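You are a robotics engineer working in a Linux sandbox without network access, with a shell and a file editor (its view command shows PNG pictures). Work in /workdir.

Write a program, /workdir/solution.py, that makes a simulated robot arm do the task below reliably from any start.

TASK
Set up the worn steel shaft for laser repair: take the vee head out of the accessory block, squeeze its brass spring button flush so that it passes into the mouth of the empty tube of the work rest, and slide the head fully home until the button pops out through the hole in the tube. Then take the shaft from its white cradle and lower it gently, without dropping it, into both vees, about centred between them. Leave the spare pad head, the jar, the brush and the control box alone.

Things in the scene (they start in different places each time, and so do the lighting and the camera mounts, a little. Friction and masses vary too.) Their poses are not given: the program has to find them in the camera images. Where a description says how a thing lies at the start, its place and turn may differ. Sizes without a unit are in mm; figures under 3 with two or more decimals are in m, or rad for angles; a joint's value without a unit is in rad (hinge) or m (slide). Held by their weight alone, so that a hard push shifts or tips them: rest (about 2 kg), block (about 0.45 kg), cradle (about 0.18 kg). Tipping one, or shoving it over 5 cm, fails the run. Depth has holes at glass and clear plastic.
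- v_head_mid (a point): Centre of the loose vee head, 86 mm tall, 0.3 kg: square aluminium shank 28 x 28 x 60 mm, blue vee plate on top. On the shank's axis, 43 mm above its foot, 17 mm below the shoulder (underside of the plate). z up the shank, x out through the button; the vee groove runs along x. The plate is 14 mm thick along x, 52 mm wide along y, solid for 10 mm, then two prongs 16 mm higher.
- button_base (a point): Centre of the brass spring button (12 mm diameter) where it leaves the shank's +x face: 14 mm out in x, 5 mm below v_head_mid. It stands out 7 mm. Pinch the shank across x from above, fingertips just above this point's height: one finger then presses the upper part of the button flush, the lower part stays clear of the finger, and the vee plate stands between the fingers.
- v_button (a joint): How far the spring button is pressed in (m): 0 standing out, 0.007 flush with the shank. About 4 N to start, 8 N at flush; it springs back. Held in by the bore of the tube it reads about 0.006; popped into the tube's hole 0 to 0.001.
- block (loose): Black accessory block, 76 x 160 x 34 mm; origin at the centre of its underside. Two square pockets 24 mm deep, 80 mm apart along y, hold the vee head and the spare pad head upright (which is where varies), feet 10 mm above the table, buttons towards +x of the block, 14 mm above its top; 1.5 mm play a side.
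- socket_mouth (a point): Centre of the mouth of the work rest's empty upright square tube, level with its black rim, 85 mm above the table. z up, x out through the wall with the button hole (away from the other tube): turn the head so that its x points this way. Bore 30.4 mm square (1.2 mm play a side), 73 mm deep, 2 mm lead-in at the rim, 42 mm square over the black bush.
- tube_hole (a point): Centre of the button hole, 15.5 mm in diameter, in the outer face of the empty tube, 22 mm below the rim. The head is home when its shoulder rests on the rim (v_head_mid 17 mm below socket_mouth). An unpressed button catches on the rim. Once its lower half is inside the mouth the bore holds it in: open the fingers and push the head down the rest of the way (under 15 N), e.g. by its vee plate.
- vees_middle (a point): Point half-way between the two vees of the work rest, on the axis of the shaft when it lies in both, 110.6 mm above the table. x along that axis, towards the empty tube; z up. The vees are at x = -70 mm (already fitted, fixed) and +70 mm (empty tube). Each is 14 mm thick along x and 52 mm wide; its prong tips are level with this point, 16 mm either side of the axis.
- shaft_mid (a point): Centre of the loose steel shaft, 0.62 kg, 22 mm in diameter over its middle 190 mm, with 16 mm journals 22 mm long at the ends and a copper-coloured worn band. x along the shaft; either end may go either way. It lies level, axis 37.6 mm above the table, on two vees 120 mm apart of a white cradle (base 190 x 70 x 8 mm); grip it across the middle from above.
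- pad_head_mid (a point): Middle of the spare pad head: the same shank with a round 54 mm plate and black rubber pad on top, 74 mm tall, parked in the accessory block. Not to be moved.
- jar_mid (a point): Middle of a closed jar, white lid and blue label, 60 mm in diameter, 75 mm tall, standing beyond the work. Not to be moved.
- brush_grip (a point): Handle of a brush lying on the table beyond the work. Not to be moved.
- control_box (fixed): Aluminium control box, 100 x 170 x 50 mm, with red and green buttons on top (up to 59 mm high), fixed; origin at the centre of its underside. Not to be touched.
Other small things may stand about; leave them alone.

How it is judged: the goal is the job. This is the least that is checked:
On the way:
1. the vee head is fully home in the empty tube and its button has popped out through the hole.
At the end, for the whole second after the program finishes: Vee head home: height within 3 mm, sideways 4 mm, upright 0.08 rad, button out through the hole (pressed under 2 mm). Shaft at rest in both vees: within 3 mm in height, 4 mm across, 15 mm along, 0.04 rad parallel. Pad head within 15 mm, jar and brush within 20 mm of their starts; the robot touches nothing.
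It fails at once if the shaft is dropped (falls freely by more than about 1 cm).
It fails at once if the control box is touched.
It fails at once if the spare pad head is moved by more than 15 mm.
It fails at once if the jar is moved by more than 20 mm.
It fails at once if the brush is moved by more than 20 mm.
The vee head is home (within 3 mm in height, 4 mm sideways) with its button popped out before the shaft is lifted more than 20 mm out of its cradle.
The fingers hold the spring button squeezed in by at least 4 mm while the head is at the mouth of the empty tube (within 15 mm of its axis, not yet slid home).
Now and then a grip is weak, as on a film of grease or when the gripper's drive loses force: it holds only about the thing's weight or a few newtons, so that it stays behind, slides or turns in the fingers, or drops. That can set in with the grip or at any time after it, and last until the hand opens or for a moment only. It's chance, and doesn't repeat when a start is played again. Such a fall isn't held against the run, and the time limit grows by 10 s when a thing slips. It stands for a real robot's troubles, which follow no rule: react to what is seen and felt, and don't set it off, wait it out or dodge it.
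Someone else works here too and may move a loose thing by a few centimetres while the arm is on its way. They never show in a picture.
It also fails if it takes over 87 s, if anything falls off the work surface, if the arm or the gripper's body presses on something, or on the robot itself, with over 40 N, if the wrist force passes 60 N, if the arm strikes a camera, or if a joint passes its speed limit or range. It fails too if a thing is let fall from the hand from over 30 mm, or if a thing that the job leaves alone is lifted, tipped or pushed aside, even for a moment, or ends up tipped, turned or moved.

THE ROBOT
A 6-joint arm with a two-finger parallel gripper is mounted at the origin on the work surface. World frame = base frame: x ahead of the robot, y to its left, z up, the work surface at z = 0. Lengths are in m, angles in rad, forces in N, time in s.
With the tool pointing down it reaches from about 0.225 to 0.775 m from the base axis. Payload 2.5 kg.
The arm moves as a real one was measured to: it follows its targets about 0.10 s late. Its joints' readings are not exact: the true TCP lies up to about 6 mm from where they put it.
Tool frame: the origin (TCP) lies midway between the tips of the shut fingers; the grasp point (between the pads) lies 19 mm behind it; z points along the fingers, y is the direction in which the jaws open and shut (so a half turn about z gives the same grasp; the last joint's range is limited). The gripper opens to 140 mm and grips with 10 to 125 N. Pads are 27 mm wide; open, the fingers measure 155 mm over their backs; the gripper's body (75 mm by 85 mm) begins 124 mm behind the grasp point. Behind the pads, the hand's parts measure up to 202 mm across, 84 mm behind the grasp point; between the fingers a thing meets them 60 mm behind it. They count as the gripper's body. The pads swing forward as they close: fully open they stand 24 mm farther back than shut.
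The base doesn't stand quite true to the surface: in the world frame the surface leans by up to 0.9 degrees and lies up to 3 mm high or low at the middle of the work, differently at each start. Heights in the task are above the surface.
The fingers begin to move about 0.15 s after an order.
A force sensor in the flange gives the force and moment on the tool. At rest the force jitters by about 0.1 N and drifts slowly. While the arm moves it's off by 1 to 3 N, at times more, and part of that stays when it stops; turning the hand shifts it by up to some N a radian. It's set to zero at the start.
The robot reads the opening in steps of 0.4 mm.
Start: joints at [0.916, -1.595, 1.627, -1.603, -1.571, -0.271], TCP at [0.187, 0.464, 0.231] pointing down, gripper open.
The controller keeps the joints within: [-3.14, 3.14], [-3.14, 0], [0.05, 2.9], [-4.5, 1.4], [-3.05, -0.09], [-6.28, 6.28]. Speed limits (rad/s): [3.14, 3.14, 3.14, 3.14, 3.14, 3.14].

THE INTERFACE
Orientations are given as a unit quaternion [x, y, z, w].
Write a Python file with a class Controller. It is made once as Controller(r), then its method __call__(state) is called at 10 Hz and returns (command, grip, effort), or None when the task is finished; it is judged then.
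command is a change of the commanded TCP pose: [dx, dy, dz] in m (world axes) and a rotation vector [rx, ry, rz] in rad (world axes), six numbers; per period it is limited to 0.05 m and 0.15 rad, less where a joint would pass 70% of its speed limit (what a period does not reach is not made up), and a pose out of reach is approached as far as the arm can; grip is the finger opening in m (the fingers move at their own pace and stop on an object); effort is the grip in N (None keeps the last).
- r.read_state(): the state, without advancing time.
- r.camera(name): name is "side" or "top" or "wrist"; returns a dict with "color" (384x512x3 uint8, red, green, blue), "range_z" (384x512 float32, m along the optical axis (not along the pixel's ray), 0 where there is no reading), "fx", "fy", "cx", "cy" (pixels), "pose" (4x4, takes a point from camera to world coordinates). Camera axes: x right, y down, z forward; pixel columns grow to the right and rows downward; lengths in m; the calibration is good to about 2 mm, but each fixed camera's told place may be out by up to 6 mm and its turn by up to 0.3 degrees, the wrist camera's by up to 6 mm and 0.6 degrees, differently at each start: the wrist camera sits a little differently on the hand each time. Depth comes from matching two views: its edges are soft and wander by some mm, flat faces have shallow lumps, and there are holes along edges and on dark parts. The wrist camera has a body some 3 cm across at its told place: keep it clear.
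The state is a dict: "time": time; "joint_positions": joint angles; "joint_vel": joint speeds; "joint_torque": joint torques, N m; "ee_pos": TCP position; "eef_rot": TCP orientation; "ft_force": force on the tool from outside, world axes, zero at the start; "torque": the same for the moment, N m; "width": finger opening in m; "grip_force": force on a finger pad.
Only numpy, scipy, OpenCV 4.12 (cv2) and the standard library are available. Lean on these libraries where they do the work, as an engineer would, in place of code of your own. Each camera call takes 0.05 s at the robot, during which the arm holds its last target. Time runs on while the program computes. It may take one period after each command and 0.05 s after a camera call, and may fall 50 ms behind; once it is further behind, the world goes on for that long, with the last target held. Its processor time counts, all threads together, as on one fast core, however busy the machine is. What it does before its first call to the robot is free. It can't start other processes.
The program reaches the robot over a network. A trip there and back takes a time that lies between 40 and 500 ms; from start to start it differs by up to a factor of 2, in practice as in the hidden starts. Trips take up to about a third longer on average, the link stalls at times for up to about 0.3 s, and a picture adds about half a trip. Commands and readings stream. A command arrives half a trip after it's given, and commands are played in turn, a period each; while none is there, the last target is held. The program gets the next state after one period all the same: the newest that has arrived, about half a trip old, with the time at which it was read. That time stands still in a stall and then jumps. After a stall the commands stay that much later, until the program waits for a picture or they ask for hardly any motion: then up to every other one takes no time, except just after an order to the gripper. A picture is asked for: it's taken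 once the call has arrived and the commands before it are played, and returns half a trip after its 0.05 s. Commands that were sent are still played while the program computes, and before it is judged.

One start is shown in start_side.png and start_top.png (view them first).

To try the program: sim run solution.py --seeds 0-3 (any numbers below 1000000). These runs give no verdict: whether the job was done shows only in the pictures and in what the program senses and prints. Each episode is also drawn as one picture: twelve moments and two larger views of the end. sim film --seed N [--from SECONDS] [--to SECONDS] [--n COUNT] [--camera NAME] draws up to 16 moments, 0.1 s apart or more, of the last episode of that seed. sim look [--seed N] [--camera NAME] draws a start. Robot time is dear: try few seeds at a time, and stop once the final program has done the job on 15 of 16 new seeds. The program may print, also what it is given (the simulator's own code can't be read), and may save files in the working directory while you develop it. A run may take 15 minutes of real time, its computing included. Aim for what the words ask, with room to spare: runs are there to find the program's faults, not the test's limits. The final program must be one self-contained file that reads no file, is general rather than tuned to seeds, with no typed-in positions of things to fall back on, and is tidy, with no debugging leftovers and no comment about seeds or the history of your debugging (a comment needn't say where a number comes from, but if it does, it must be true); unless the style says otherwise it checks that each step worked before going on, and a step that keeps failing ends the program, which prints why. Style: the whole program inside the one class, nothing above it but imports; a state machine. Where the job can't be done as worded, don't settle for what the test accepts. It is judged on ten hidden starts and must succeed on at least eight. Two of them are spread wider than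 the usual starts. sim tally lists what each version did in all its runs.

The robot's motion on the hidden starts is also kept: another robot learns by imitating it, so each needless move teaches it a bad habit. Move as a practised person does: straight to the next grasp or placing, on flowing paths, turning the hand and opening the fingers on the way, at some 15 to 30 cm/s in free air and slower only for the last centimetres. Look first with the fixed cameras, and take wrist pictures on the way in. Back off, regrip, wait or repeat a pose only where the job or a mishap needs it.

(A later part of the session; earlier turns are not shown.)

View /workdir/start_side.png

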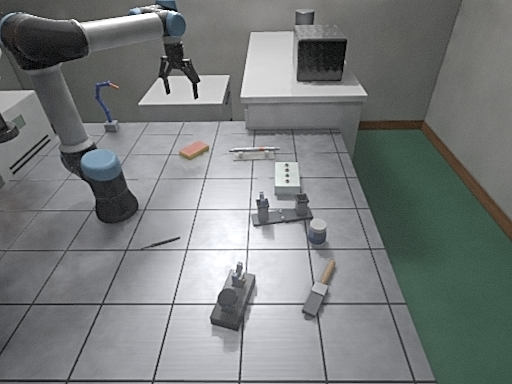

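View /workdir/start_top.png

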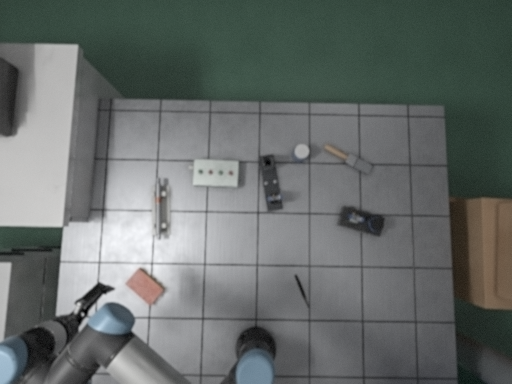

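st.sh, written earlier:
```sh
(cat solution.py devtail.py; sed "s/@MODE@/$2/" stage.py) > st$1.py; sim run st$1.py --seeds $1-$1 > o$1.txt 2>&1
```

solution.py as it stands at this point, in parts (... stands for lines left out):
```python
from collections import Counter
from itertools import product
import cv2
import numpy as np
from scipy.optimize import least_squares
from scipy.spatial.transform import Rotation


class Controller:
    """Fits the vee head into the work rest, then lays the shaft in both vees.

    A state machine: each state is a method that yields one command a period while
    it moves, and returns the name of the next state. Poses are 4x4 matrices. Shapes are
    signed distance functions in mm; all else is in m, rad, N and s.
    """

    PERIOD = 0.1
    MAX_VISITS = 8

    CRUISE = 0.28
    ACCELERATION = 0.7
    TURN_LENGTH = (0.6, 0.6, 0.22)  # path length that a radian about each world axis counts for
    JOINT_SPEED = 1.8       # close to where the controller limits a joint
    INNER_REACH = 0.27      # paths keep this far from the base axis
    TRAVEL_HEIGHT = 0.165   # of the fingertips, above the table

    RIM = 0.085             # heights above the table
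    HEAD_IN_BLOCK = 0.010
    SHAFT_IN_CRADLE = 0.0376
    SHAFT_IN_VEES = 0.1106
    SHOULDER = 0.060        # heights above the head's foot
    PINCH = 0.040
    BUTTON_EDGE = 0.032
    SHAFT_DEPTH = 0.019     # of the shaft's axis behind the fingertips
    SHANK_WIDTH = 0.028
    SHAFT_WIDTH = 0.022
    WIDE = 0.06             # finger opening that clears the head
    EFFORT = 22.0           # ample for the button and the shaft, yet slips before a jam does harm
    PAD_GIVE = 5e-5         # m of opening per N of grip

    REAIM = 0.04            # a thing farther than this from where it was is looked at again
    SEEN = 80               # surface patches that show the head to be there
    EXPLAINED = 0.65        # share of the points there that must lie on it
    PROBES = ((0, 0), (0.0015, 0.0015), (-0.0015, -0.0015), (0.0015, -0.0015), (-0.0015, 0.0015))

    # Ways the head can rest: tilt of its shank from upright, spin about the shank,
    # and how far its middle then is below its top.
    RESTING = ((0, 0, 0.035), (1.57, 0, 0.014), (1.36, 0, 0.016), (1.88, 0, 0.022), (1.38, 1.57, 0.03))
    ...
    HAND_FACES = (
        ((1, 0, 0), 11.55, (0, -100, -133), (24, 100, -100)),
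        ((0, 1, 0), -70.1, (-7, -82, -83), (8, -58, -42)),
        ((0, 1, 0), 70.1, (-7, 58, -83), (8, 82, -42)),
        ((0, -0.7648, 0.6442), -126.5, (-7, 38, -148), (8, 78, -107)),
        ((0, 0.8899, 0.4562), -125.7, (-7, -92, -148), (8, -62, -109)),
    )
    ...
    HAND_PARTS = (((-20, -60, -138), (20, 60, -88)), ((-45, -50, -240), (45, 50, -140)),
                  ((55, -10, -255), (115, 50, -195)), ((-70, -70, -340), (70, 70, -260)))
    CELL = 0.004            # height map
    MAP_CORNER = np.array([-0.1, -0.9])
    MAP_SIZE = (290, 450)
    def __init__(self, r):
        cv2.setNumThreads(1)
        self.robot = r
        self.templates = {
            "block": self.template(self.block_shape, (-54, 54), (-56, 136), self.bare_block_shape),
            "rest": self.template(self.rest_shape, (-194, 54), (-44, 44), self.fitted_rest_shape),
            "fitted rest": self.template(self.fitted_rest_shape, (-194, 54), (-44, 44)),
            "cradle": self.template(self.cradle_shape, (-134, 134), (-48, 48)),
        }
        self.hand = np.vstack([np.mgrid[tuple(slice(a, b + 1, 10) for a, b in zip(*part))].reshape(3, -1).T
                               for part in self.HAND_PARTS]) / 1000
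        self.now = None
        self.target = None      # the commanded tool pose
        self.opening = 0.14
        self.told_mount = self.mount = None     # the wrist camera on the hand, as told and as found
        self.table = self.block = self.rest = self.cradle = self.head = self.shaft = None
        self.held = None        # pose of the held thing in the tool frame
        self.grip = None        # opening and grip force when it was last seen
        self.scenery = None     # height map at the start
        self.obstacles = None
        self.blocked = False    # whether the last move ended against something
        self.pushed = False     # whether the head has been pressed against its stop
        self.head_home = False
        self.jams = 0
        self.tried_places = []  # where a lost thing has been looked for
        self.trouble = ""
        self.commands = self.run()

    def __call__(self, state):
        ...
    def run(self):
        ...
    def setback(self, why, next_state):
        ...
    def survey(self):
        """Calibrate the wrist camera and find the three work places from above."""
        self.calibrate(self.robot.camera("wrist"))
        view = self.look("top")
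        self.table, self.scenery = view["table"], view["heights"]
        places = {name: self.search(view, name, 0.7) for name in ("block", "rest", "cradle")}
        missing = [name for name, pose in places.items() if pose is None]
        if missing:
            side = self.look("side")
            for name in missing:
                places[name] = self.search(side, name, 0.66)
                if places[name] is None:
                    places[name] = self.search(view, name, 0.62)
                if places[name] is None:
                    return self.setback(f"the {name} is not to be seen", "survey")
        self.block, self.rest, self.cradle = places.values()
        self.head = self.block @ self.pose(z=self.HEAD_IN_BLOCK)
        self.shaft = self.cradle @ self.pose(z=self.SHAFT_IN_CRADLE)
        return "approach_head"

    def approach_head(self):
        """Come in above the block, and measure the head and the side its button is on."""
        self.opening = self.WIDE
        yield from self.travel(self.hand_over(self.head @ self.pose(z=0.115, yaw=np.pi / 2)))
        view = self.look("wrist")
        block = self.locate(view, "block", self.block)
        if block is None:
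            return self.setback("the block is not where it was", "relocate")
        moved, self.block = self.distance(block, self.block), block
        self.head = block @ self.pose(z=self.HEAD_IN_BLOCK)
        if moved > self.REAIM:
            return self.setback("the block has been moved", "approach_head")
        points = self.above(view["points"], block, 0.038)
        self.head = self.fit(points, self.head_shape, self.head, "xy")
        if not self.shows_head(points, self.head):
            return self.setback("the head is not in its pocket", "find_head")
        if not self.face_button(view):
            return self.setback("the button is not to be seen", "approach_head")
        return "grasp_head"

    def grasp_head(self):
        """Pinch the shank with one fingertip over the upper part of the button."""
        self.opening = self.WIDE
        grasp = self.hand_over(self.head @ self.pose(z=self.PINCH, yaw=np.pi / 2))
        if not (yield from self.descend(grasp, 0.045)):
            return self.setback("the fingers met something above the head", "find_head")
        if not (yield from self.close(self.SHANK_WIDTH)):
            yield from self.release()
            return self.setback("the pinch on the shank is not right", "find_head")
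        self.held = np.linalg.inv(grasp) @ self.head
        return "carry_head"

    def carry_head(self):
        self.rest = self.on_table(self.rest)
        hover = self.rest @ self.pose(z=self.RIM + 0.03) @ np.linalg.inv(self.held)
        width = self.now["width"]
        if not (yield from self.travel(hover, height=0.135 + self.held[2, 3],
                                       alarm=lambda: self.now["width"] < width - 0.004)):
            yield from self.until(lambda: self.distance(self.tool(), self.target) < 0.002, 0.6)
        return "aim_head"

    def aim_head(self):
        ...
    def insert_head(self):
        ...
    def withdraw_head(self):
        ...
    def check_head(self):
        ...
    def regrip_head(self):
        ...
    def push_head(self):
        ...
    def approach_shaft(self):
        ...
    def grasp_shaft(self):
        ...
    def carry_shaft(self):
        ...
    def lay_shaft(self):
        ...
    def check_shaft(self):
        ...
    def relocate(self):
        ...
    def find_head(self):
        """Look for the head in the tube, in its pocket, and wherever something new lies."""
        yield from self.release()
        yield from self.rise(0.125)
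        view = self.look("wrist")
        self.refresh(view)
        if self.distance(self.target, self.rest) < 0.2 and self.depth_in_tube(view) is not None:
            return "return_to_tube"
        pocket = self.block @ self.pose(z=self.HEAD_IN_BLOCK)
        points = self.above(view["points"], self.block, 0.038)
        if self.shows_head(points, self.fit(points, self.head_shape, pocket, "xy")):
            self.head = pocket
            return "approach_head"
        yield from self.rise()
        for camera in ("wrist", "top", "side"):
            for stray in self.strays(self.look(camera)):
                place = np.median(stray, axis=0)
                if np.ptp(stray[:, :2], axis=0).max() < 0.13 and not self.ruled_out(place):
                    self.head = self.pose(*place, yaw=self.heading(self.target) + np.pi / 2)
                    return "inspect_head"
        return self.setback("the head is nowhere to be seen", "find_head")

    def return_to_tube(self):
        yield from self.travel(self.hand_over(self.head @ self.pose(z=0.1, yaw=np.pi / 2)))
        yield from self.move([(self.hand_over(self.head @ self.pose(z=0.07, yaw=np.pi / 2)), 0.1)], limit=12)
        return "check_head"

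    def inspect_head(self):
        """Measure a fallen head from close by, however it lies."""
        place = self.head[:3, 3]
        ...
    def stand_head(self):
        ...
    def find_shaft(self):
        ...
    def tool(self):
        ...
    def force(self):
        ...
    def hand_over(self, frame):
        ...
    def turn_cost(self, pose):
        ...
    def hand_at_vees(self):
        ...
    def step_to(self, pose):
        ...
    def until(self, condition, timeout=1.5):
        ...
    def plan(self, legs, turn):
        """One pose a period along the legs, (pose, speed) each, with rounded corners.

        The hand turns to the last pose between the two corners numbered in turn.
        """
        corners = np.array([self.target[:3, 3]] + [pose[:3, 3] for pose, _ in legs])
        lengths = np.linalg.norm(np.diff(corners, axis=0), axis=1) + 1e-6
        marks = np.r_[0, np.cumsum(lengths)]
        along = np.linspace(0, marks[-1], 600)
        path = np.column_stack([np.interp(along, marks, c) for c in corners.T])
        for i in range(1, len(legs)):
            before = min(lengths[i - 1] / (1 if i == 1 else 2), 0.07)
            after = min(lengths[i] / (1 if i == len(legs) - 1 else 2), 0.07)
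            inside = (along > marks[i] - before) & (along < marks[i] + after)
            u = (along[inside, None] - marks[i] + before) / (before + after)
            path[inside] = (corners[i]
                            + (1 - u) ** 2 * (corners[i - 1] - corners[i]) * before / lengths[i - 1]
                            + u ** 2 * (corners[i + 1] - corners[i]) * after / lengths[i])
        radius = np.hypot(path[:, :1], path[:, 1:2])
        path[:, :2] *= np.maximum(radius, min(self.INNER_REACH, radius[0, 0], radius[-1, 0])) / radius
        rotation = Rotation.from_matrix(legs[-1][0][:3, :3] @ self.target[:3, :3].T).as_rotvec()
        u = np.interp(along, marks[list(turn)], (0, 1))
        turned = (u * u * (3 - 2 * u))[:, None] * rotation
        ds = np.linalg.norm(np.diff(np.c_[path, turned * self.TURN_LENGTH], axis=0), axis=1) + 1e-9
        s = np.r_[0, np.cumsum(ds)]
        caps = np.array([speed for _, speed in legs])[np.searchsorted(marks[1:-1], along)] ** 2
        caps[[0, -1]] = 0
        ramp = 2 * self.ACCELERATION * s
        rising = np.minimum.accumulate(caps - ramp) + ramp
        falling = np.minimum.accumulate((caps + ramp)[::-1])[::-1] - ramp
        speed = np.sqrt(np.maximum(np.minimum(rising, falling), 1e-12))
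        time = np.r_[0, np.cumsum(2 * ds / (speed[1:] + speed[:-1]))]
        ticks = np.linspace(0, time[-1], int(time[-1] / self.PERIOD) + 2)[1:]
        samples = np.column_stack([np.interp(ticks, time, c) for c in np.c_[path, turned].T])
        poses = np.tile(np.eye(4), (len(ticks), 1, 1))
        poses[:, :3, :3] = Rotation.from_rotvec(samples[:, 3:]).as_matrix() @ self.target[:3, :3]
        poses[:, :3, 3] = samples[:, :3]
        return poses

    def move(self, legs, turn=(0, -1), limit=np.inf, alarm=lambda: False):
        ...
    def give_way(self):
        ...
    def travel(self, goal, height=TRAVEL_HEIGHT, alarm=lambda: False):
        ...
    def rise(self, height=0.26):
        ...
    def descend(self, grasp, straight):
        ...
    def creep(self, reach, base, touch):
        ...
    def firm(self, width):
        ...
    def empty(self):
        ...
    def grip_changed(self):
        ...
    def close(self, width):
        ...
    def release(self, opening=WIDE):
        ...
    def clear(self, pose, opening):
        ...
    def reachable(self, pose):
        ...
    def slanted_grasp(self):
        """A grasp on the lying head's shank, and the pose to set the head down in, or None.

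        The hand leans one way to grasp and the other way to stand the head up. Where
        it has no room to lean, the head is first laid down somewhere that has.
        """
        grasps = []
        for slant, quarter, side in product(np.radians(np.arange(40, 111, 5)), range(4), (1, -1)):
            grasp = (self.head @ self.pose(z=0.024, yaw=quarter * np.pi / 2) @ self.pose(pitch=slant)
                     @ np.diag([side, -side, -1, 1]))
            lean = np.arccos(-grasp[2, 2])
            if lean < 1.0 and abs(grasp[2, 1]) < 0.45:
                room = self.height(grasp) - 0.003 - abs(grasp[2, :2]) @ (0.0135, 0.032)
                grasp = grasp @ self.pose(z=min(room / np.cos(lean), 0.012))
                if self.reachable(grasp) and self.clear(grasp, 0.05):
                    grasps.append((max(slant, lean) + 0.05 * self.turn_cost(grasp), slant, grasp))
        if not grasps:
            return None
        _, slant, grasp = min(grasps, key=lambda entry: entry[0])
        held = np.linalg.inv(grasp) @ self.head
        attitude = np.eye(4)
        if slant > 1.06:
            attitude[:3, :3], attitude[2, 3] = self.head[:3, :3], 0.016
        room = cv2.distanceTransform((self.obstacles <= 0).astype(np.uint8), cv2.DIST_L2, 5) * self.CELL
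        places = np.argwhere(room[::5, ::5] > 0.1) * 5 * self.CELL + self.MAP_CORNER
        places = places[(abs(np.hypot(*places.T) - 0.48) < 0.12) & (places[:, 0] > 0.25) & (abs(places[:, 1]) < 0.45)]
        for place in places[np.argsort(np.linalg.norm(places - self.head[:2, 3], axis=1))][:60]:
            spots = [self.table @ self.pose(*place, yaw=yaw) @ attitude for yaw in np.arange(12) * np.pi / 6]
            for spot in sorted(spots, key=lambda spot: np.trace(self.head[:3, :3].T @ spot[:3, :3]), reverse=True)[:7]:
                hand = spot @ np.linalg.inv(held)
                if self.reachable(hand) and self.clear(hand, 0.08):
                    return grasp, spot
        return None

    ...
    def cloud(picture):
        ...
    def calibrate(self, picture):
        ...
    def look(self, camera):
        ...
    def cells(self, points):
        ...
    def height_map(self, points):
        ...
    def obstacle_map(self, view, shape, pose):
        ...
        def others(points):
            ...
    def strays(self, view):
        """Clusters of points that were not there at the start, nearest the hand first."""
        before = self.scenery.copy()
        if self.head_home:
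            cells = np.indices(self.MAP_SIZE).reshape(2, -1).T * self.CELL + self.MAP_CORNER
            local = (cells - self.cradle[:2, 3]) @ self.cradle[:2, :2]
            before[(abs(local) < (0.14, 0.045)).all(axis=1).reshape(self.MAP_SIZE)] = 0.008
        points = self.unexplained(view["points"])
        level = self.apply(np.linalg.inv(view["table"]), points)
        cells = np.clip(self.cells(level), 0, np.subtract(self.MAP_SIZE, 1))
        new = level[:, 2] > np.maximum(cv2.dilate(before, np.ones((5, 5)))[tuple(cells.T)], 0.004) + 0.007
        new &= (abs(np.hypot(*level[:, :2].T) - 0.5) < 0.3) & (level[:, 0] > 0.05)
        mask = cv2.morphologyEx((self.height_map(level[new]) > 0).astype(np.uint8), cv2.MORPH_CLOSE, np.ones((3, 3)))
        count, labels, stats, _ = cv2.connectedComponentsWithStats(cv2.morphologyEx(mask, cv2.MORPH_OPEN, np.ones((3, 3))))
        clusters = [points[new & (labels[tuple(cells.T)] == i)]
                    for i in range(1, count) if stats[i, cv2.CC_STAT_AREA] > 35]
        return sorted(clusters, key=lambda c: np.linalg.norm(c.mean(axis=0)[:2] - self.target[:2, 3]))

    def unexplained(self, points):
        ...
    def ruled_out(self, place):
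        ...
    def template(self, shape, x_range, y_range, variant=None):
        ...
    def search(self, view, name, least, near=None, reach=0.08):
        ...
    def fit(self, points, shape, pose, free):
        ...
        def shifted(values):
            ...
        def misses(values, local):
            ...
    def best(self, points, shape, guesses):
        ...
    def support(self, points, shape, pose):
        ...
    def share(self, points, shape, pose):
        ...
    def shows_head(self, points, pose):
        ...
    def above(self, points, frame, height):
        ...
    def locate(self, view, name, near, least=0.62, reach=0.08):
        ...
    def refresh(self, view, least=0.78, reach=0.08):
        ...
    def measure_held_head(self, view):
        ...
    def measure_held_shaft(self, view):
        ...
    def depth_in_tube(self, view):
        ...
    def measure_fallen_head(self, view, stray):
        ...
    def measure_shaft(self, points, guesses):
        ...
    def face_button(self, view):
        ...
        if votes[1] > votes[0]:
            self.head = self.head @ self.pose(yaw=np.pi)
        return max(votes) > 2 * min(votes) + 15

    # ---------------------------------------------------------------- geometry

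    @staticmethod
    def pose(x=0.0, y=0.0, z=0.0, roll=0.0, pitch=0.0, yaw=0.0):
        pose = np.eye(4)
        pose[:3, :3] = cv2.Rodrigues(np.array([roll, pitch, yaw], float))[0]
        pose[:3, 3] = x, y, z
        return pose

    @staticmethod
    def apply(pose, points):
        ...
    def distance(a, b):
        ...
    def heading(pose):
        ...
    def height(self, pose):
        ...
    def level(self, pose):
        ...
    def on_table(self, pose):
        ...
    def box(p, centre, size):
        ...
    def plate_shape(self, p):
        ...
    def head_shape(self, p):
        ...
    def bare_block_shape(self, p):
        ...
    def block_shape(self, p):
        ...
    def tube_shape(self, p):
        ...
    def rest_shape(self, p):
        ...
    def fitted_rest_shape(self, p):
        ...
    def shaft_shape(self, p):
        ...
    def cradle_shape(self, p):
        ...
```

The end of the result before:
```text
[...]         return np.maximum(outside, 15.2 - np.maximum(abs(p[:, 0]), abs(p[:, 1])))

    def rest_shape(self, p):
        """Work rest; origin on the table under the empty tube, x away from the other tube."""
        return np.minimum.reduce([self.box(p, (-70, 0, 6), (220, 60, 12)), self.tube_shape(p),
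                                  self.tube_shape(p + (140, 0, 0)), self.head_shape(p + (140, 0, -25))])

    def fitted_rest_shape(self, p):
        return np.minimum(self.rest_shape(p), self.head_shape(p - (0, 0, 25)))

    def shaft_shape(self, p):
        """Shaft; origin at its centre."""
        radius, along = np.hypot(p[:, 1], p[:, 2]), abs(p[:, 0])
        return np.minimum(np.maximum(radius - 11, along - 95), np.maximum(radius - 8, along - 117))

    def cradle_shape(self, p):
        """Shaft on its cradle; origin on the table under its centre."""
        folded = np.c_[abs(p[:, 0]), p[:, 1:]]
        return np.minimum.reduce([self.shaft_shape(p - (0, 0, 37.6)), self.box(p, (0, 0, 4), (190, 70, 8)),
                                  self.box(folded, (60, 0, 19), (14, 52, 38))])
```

```bash
cd /workdir; python3 - <<'E'
s=open('solution.py').read()
def rep(a,b,n=1):
    global s
    assert s.count(a)>=1,a
    s=s.replace(a,b)
rep('''        for i in range(1, len(legs)):
''','''        directions = np.diff(corners, axis=0) / lengths[:, None]
        for i in range(1, len(legs)):
            if directions[i - 1] @ directions[i] > 0.995:
                continue
''')
rep('''            path[inside] = (corners[i]
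                            + (1 - u) ** 2 * (corners[i - 1] - corners[i]) * before / lengths[i - 1]
                            + u ** 2 * (corners[i + 1] - corners[i]) * after / lengths[i])
''','''            path[inside] = corners[i] - (1 - u) ** 2 * before * directions[i - 1] + u ** 2 * after * directions[i]
''')
rep('''        self.head = self.block @ self.pose(z=self.HEAD_IN_BLOCK)
        self.shaft =''','''        row, column = self.cells(self.block[None, :2, 3])[0]
        pocket = self.scenery[row - 9:row + 10, column - 9:column + 10]
        np.minimum(pocket, self.BLOCK_TOP, out=pocket)
        self.head = self.block @ self.pose(z=self.HEAD_IN_BLOCK)
        self.shaft =''')
rep('''    HEAD_IN_BLOCK = 0.010
''','''    BLOCK_TOP = 0.034
    HEAD_IN_BLOCK = 0.010
''');rep('block, 0.038)','block, self.BLOCK_TOP + 0.004)')
rep('# height map at the start','# height map at the start, less the vee head')
rep('''                grasp = grasp @ self.pose(z=min(room / np.cos(lean), 0.012))
                if self.reachable(grasp) and self.clear(grasp, 0.05):
''','''                depths = (grasp @ self.pose(z=min(room / np.cos(lean), z)) for z in (0.012, 0.004, -0.004))
                grasp = next((pose for pose in depths if self.reachable(pose) and self.clear(pose, 0.05)), None)
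                if grasp is not None:
''')
rep('''        count, labels, stats, _ = cv2.connectedComponentsWithStats(cv2.morphologyEx(mask, cv2.MORPH_OPEN, np.ones((3, 3))))
''','''        mask = cv2.morphologyEx(mask, cv2.MORPH_OPEN, np.ones((3, 3)))
        count, labels, stats, _ = cv2.connectedComponentsWithStats(mask)
''')
rep('''    A state machine: each state is a method that yields one command a period while
    it moves, and returns the name of the next state. Poses are 4x4 matrices. Shapes are
    signed distance functions in mm; all else is in m, rad, N and s.''','''    A state machine: each state is a method that yields one command a period while it
    moves, and returns the name of the next state. Poses are 4x4 matrices. Shapes are
    signed distance functions in mm; unless marked, all else is in m, rad, N and s.''')
rep('''    SEEN = 80               # surface patches that show the head to be there''','''    SEEN = 80               # surface patches that show a thing to be there''')
rep('''    PROBES =''','''
    # Sideways offsets to try in turn when the head catches at the mouth.
    PROBES =''')
rep('''    def carry_head(self):
''','''    def carry_head(self):
        """Lift the head and bring it over the tube, stopping if the fingers lose the shank."""
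''')
rep('''    def return_to_tube(self):
''','''    def return_to_tube(self):
        """Come down around a head that has fallen into the tube."""
''')
rep('''    def pose(x=0.0, y=0.0, z=0.0, roll=0.0, pitch=0.0, yaw=0.0):
''','''    def pose(x=0.0, y=0.0, z=0.0, roll=0.0, pitch=0.0, yaw=0.0):
        """A pose from a position and the three parts of a rotation vector."""
''')
rep('''            yield from self.release()
            return self.setback("the pinch on the shank is not right", "find_head")''','''            return self.setback("the pinch on the shank is not right", "find_head")''')
open('solution.py','w').write(s)
E
awk 'length>120' solution.py; sh st.sh 12 "(-0.6,0)" & sh st.sh 13 "0.0045" & wait; grep -v "survey \|search\|button \[" o12.txt o13.txt -h
```

```text
seed 12: stopped at 33.68 s: the program stopped with an error, or used up its computing time (33.68 s, 0.56 s of it while the program computed)
  peaks (forces smoothed over 0.04 s; joint_speed as a share of its limit): {'wrist_N': 15.97, 'joint_speed': 0.37}
  printed:
    Traceback (most recent call last):
    ValueError: could not convert string to float: 'p'
    d/r11879747.pk
    0.0 -> approach_head w 139.9 gf 0
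    3.4 -> grasp_head w 60.1 gf 0
    5.2 -> carry_head w 26.8 gf 25
    9.7 -> find_head w 130.0 gf 0
    12.9 -> inspect_head w 60.1 gf 0
    14.0 -> stand_head w 110.0 gf 0
        creep True tip over rest floor [-118.4 -151.8   30.6]
    24.0 -> inspect_head w 76.4 gf 0
    27.3 -> grasp_head w 77.1 gf 0
    28.7 -> carry_head w 26.8 gf 25
    30.4 -> aim_head w 26.8 gf 24
        tips [-0.   0.2 40.1] -0.0
    30.4 -> insert_head w 26.8 gf 24
    33.4 -> check_head w 36.7 gf 0
        depth 0.049797879272034856
seed 12 drawn, picture: /workdir/pics/film_35_12.png
1 run
seed 13: stopped at 14.48 s: the program stopped with an error, or used up its computing time (14.48 s, 0.12 s of it while the program computed)
  peaks (forces smoothed over 0.04 s; joint_speed as a share of its limit): {'wrist_N': 26.06, 'joint_speed': 0.31}; upsets: ['rest was moved 32 mm at 2.7 s']
  printed:
    Traceback (most recent call last):
    ValueError: could not convert string to float: 'a'
    d/r3131249.pk
    0.0 -> approach_head w 139.9 gf 0
    3.6 -> grasp_head w 60.1 gf 0
    5.4 -> carry_head w 26.8 gf 24
    7.6 -> aim_head w 26.8 gf 24
        tips [-0.   0.3 40.4] 0.0
    7.6 -> insert_head w 26.8 gf 24
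    9.1 s: the head catches at the mouth of the tube
    9.1 -> withdraw_head w 26.8 gf 26
    9.5 -> aim_head w 26.8 gf 24
        tips [-0.   0.3 40.4] 0.0
    9.5 -> insert_head w 26.8 gf 24
    10.7 s: the head catches at the mouth of the tube
    10.7 -> withdraw_head w 26.8 gf 26
    11.2 -> aim_head w 26.8 gf 24
        tips [-0.   0.4 40.3] 0.0
    11.2 -> insert_head w 26.8 gf 24
    14.2 -> check_head w 40.1 gf 0
        depth 0.059929914833078565
seed 13 drawn, picture: /workdir/pics/film_34_13.png
1 run
```

```bash
cd /workdir; sim run solution.py --seeds 100-107 | grep -v "printed:\|drawn"; sim run solution.py --seeds 108-115 | grep -v "printed:\|drawn"; sim tally | tail -4
```

```text
seed 100: ran (25.33 s, 0.12 s of it while the program computed)
  peaks (forces smoothed over 0.04 s; joint_speed as a share of its limit): {'wrist_N': 18.44, 'joint_speed': 0.37}
    7.8 s: the head catches at the mouth of the tube
    Done: the head is home and the shaft lies in both vees.
seed 101: ran (25.53 s, 0.09 s of it while the program computed)
  peaks (forces smoothed over 0.04 s; joint_speed as a share of its limit): {'wrist_N': 9.91, 'joint_speed': 0.38}
    6.7 s: the head has slid in the fingers
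    12.2 s: the button has caught on the rim
    Done: the head is home and the shaft lies in both vees.
seed 102: ran (29.33 s, 0.12 s of it while the program computed)
  peaks (forces smoothed over 0.04 s; joint_speed as a share of its limit): {'wrist_N': 9.61, 'joint_speed': 0.42}; upsets: ['rest was moved 26 mm at 15.5 s']
    6.8 s: the head has slipped out of the fingers
    10.3 s: the head has slipped out of the fingers
    Done: the head is home and the shaft lies in both vees.
seed 103: ran (24.56 s, 0.14 s of it while the program computed)
  peaks (forces smoothed over 0.04 s; joint_speed as a share of its limit): {'wrist_N': 11.15, 'joint_speed': 0.39}; upsets: ['rest was moved 18 mm at 6.3 s']
    Done: the head is home and the shaft lies in both vees.
seed 104: ran (19.36 s, 0.16 s of it while the program computed)
  peaks (forces smoothed over 0.04 s; joint_speed as a share of its limit): {'wrist_N': 8.49, 'joint_speed': 0.34}
    Done: the head is home and the shaft lies in both vees.
seed 105: ran (20.0 s, 0.13 s of it while the program computed)
  peaks (forces smoothed over 0.04 s; joint_speed as a share of its limit): {'wrist_N': 8.27, 'joint_speed': 0.36}; upsets: ['rest was moved 29 mm at 2.6 s']
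    Done: the head is home and the shaft lies in both vees.
seed 106: ran (21.31 s, 0.12 s of it while the program computed)
  peaks (forces smoothed over 0.04 s; joint_speed as a share of its limit): {'wrist_N': 8.84, 'joint_speed': 0.3}
    Done: the head is home and the shaft lies in both vees.
seed 107: ran (20.95 s, 0.12 s of it while the program computed)
  peaks (forces smoothed over 0.04 s; joint_speed as a share of its limit): {'wrist_N': 13.13, 'joint_speed': 0.39}
    Done: the head is home and the shaft lies in both vees.
8 run
seed 108: ran (20.51 s, 0.13 s of it while the program computed)
  peaks (forces smoothed over 0.04 s; joint_speed as a share of its limit): {'wrist_N': 9.53, 'joint_speed': 0.42}; upsets: ['rest was moved 27 mm at 6.7 s']
    Done: the head is home and the shaft lies in both vees.
seed 109: ran (23.55 s, 0.12 s of it while the program computed)
  peaks (forces smoothed over 0.04 s; joint_speed as a share of its limit): {'wrist_N': 12.39, 'joint_speed': 0.34}
    Done: the head is home and the shaft lies in both vees.
seed 110: ran (23.14 s, 0.11 s of it while the program computed)
  peaks (forces smoothed over 0.04 s; joint_speed as a share of its limit): {'wrist_N': 12.6, 'joint_speed': 0.32}
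    Done: the head is home and the shaft lies in both vees.
seed 111: ran (22.57 s, 0.12 s of it while the program computed)
  peaks (forces smoothed over 0.04 s; joint_speed as a share of its limit): {'wrist_N': 13.28, 'joint_speed': 0.34}
    Done: the head is home and the shaft lies in both vees.
seed 112: ran (24.24 s)
  peaks (forces smoothed over 0.04 s; joint_speed as a share of its limit): {'wrist_N': 12.04, 'joint_speed': 0.27}
    6.7 s: the grip on the head has changed
    9.1 s: the button has caught on the rim
    10.2 s: the grip on the head has changed
    Done: the head is home and the shaft lies in both vees.
seed 113: ran (23.08 s, 0.27 s of it while the program computed)
  peaks (forces smoothed over 0.04 s; joint_speed as a share of its limit): {'wrist_N': 17.23, 'joint_speed': 0.35}
    Done: the head is home and the shaft lies in both vees.
seed 114: ran (23.23 s, 0.07 s of it while the program computed)
  peaks (forces smoothed over 0.04 s; joint_speed as a share of its limit): {'wrist_N': 14.41, 'joint_speed': 0.42}
    Done: the head is home and the shaft lies in both vees.
seed 115: ran (25.89 s, 0.28 s of it while the program computed)
  peaks (forces smoothed over 0.04 s; joint_speed as a share of its limit): {'wrist_N': 17.01, 'joint_speed': 0.35}
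    Done: the head is home and the shaft lies in both vees.
8 run
version 16, dev.py: 8 runs, on seeds 20-27; peak wrist force 16 N, highest fall 3 mm, largest shift of a thing to be left alone 3 mm
version 17, st13.py: 1 runs, on seeds 13; peak wrist force 26 N, highest fall 5 mm, largest shift of a thing to be left alone 2 mm
version 18, st12.py: 1 runs, on seeds 12; peak wrist force 16 N, highest fall 2 mm, largest shift of a thing to be left alone 2 mm
version 19, solution.py as it stands: 16 runs, on seeds 100-115; peak wrist force 18 N, highest fall 6 mm, largest shift of a thing to be left alone 3 mm
```

```bash
cd /workdir; python3 - <<'E'
import cv2,glob,numpy as np
I=[]
for s in range(100,116):
    im=cv2.imread(glob.glob(f'pics/film_*_{s}.png')[0]);c=cv2.convertScaleAbs(im[715:1110,130:430],alpha=1.3);c=cv2.resize(c,None,fx=.85,fy=.85);cv2.putText(c,str(s),(5,22),0,.7,(0,255,255),2);I.append(c)
cv2.imwrite('a.png',np.vstack([np.hstack(I[:8]),np.hstack(I[8:])]))
E
sim film --seed 100 --from 6.2 --to 9.8 --n 12 --camera wrist
```

View /workdir/a.png

```text
picture: /workdir/pics/part_1_100.png
```

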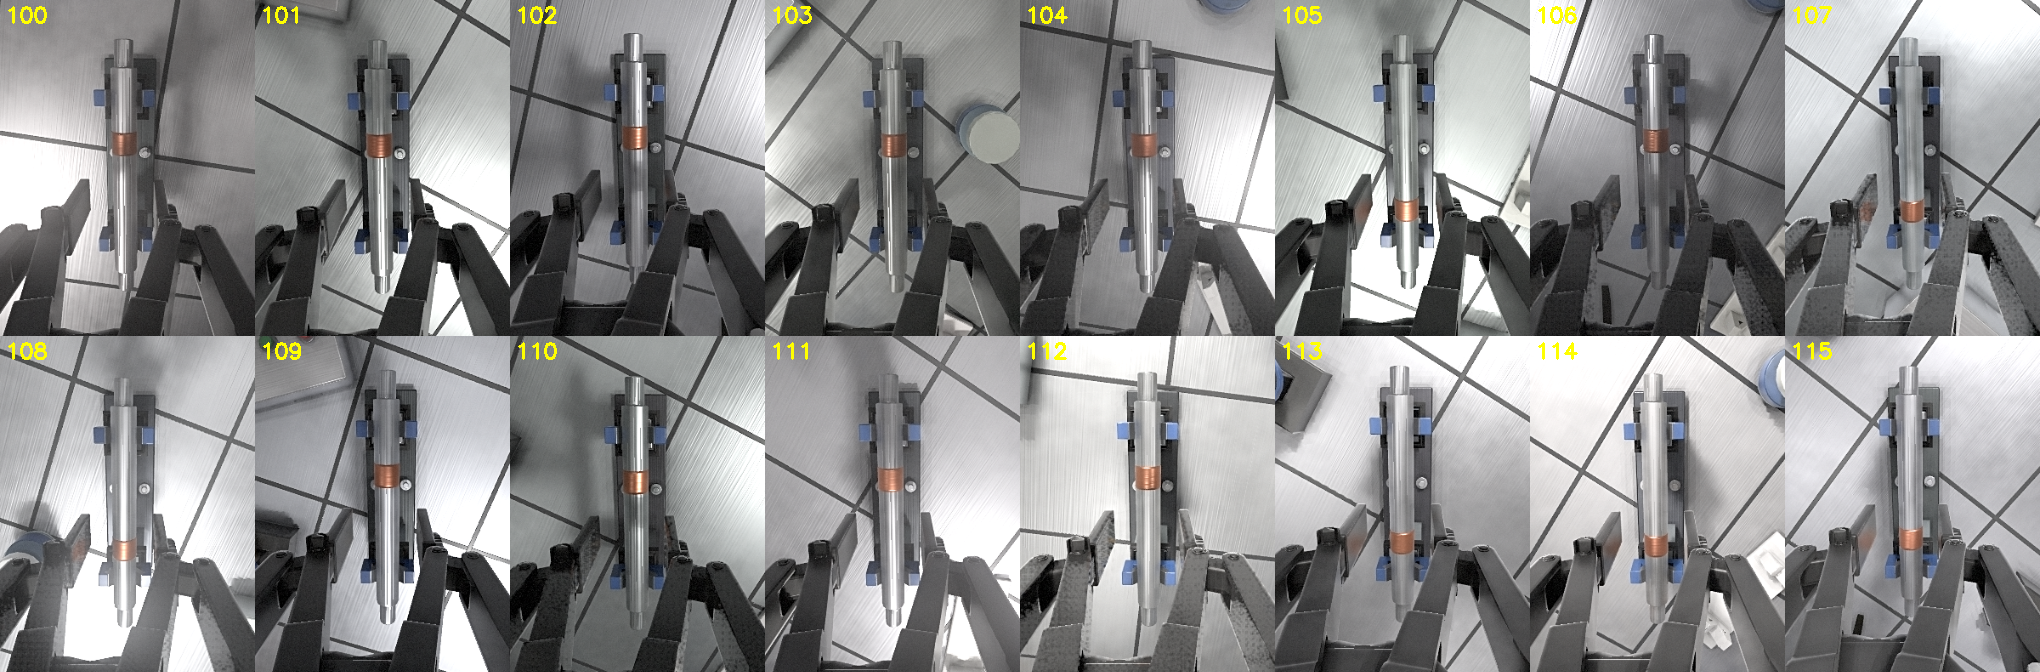

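View /workdir/pics/part_1_100.png

```bash
cd /workdir; mkdir -p scratch; mv cal.py cap.py dev.py devtail.py ex.py lg.py m.py pv.py st*.py t1.py u.py v.py *.sh o*.txt a.png b.png scratch/; rm -rf d __pycache__; ls; grep -n "seed\|debug\|open(" solution.py; sim tally | tail -1
```

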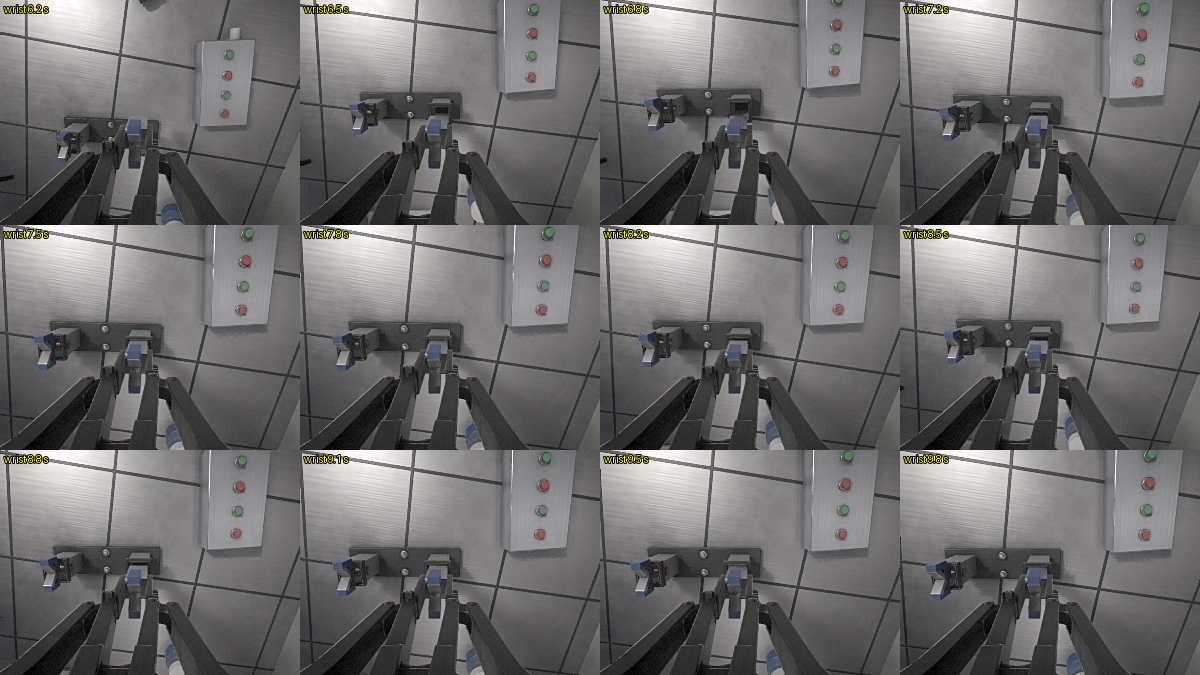

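```text
pics
scratch
solution.py
start_side.png
start_top.png
version 19, solution.py as it stands: 16 runs, on seeds 100-115; peak wrist force 18 N, highest fall 6 mm, largest shift of a thing to be left alone 3 mm
```

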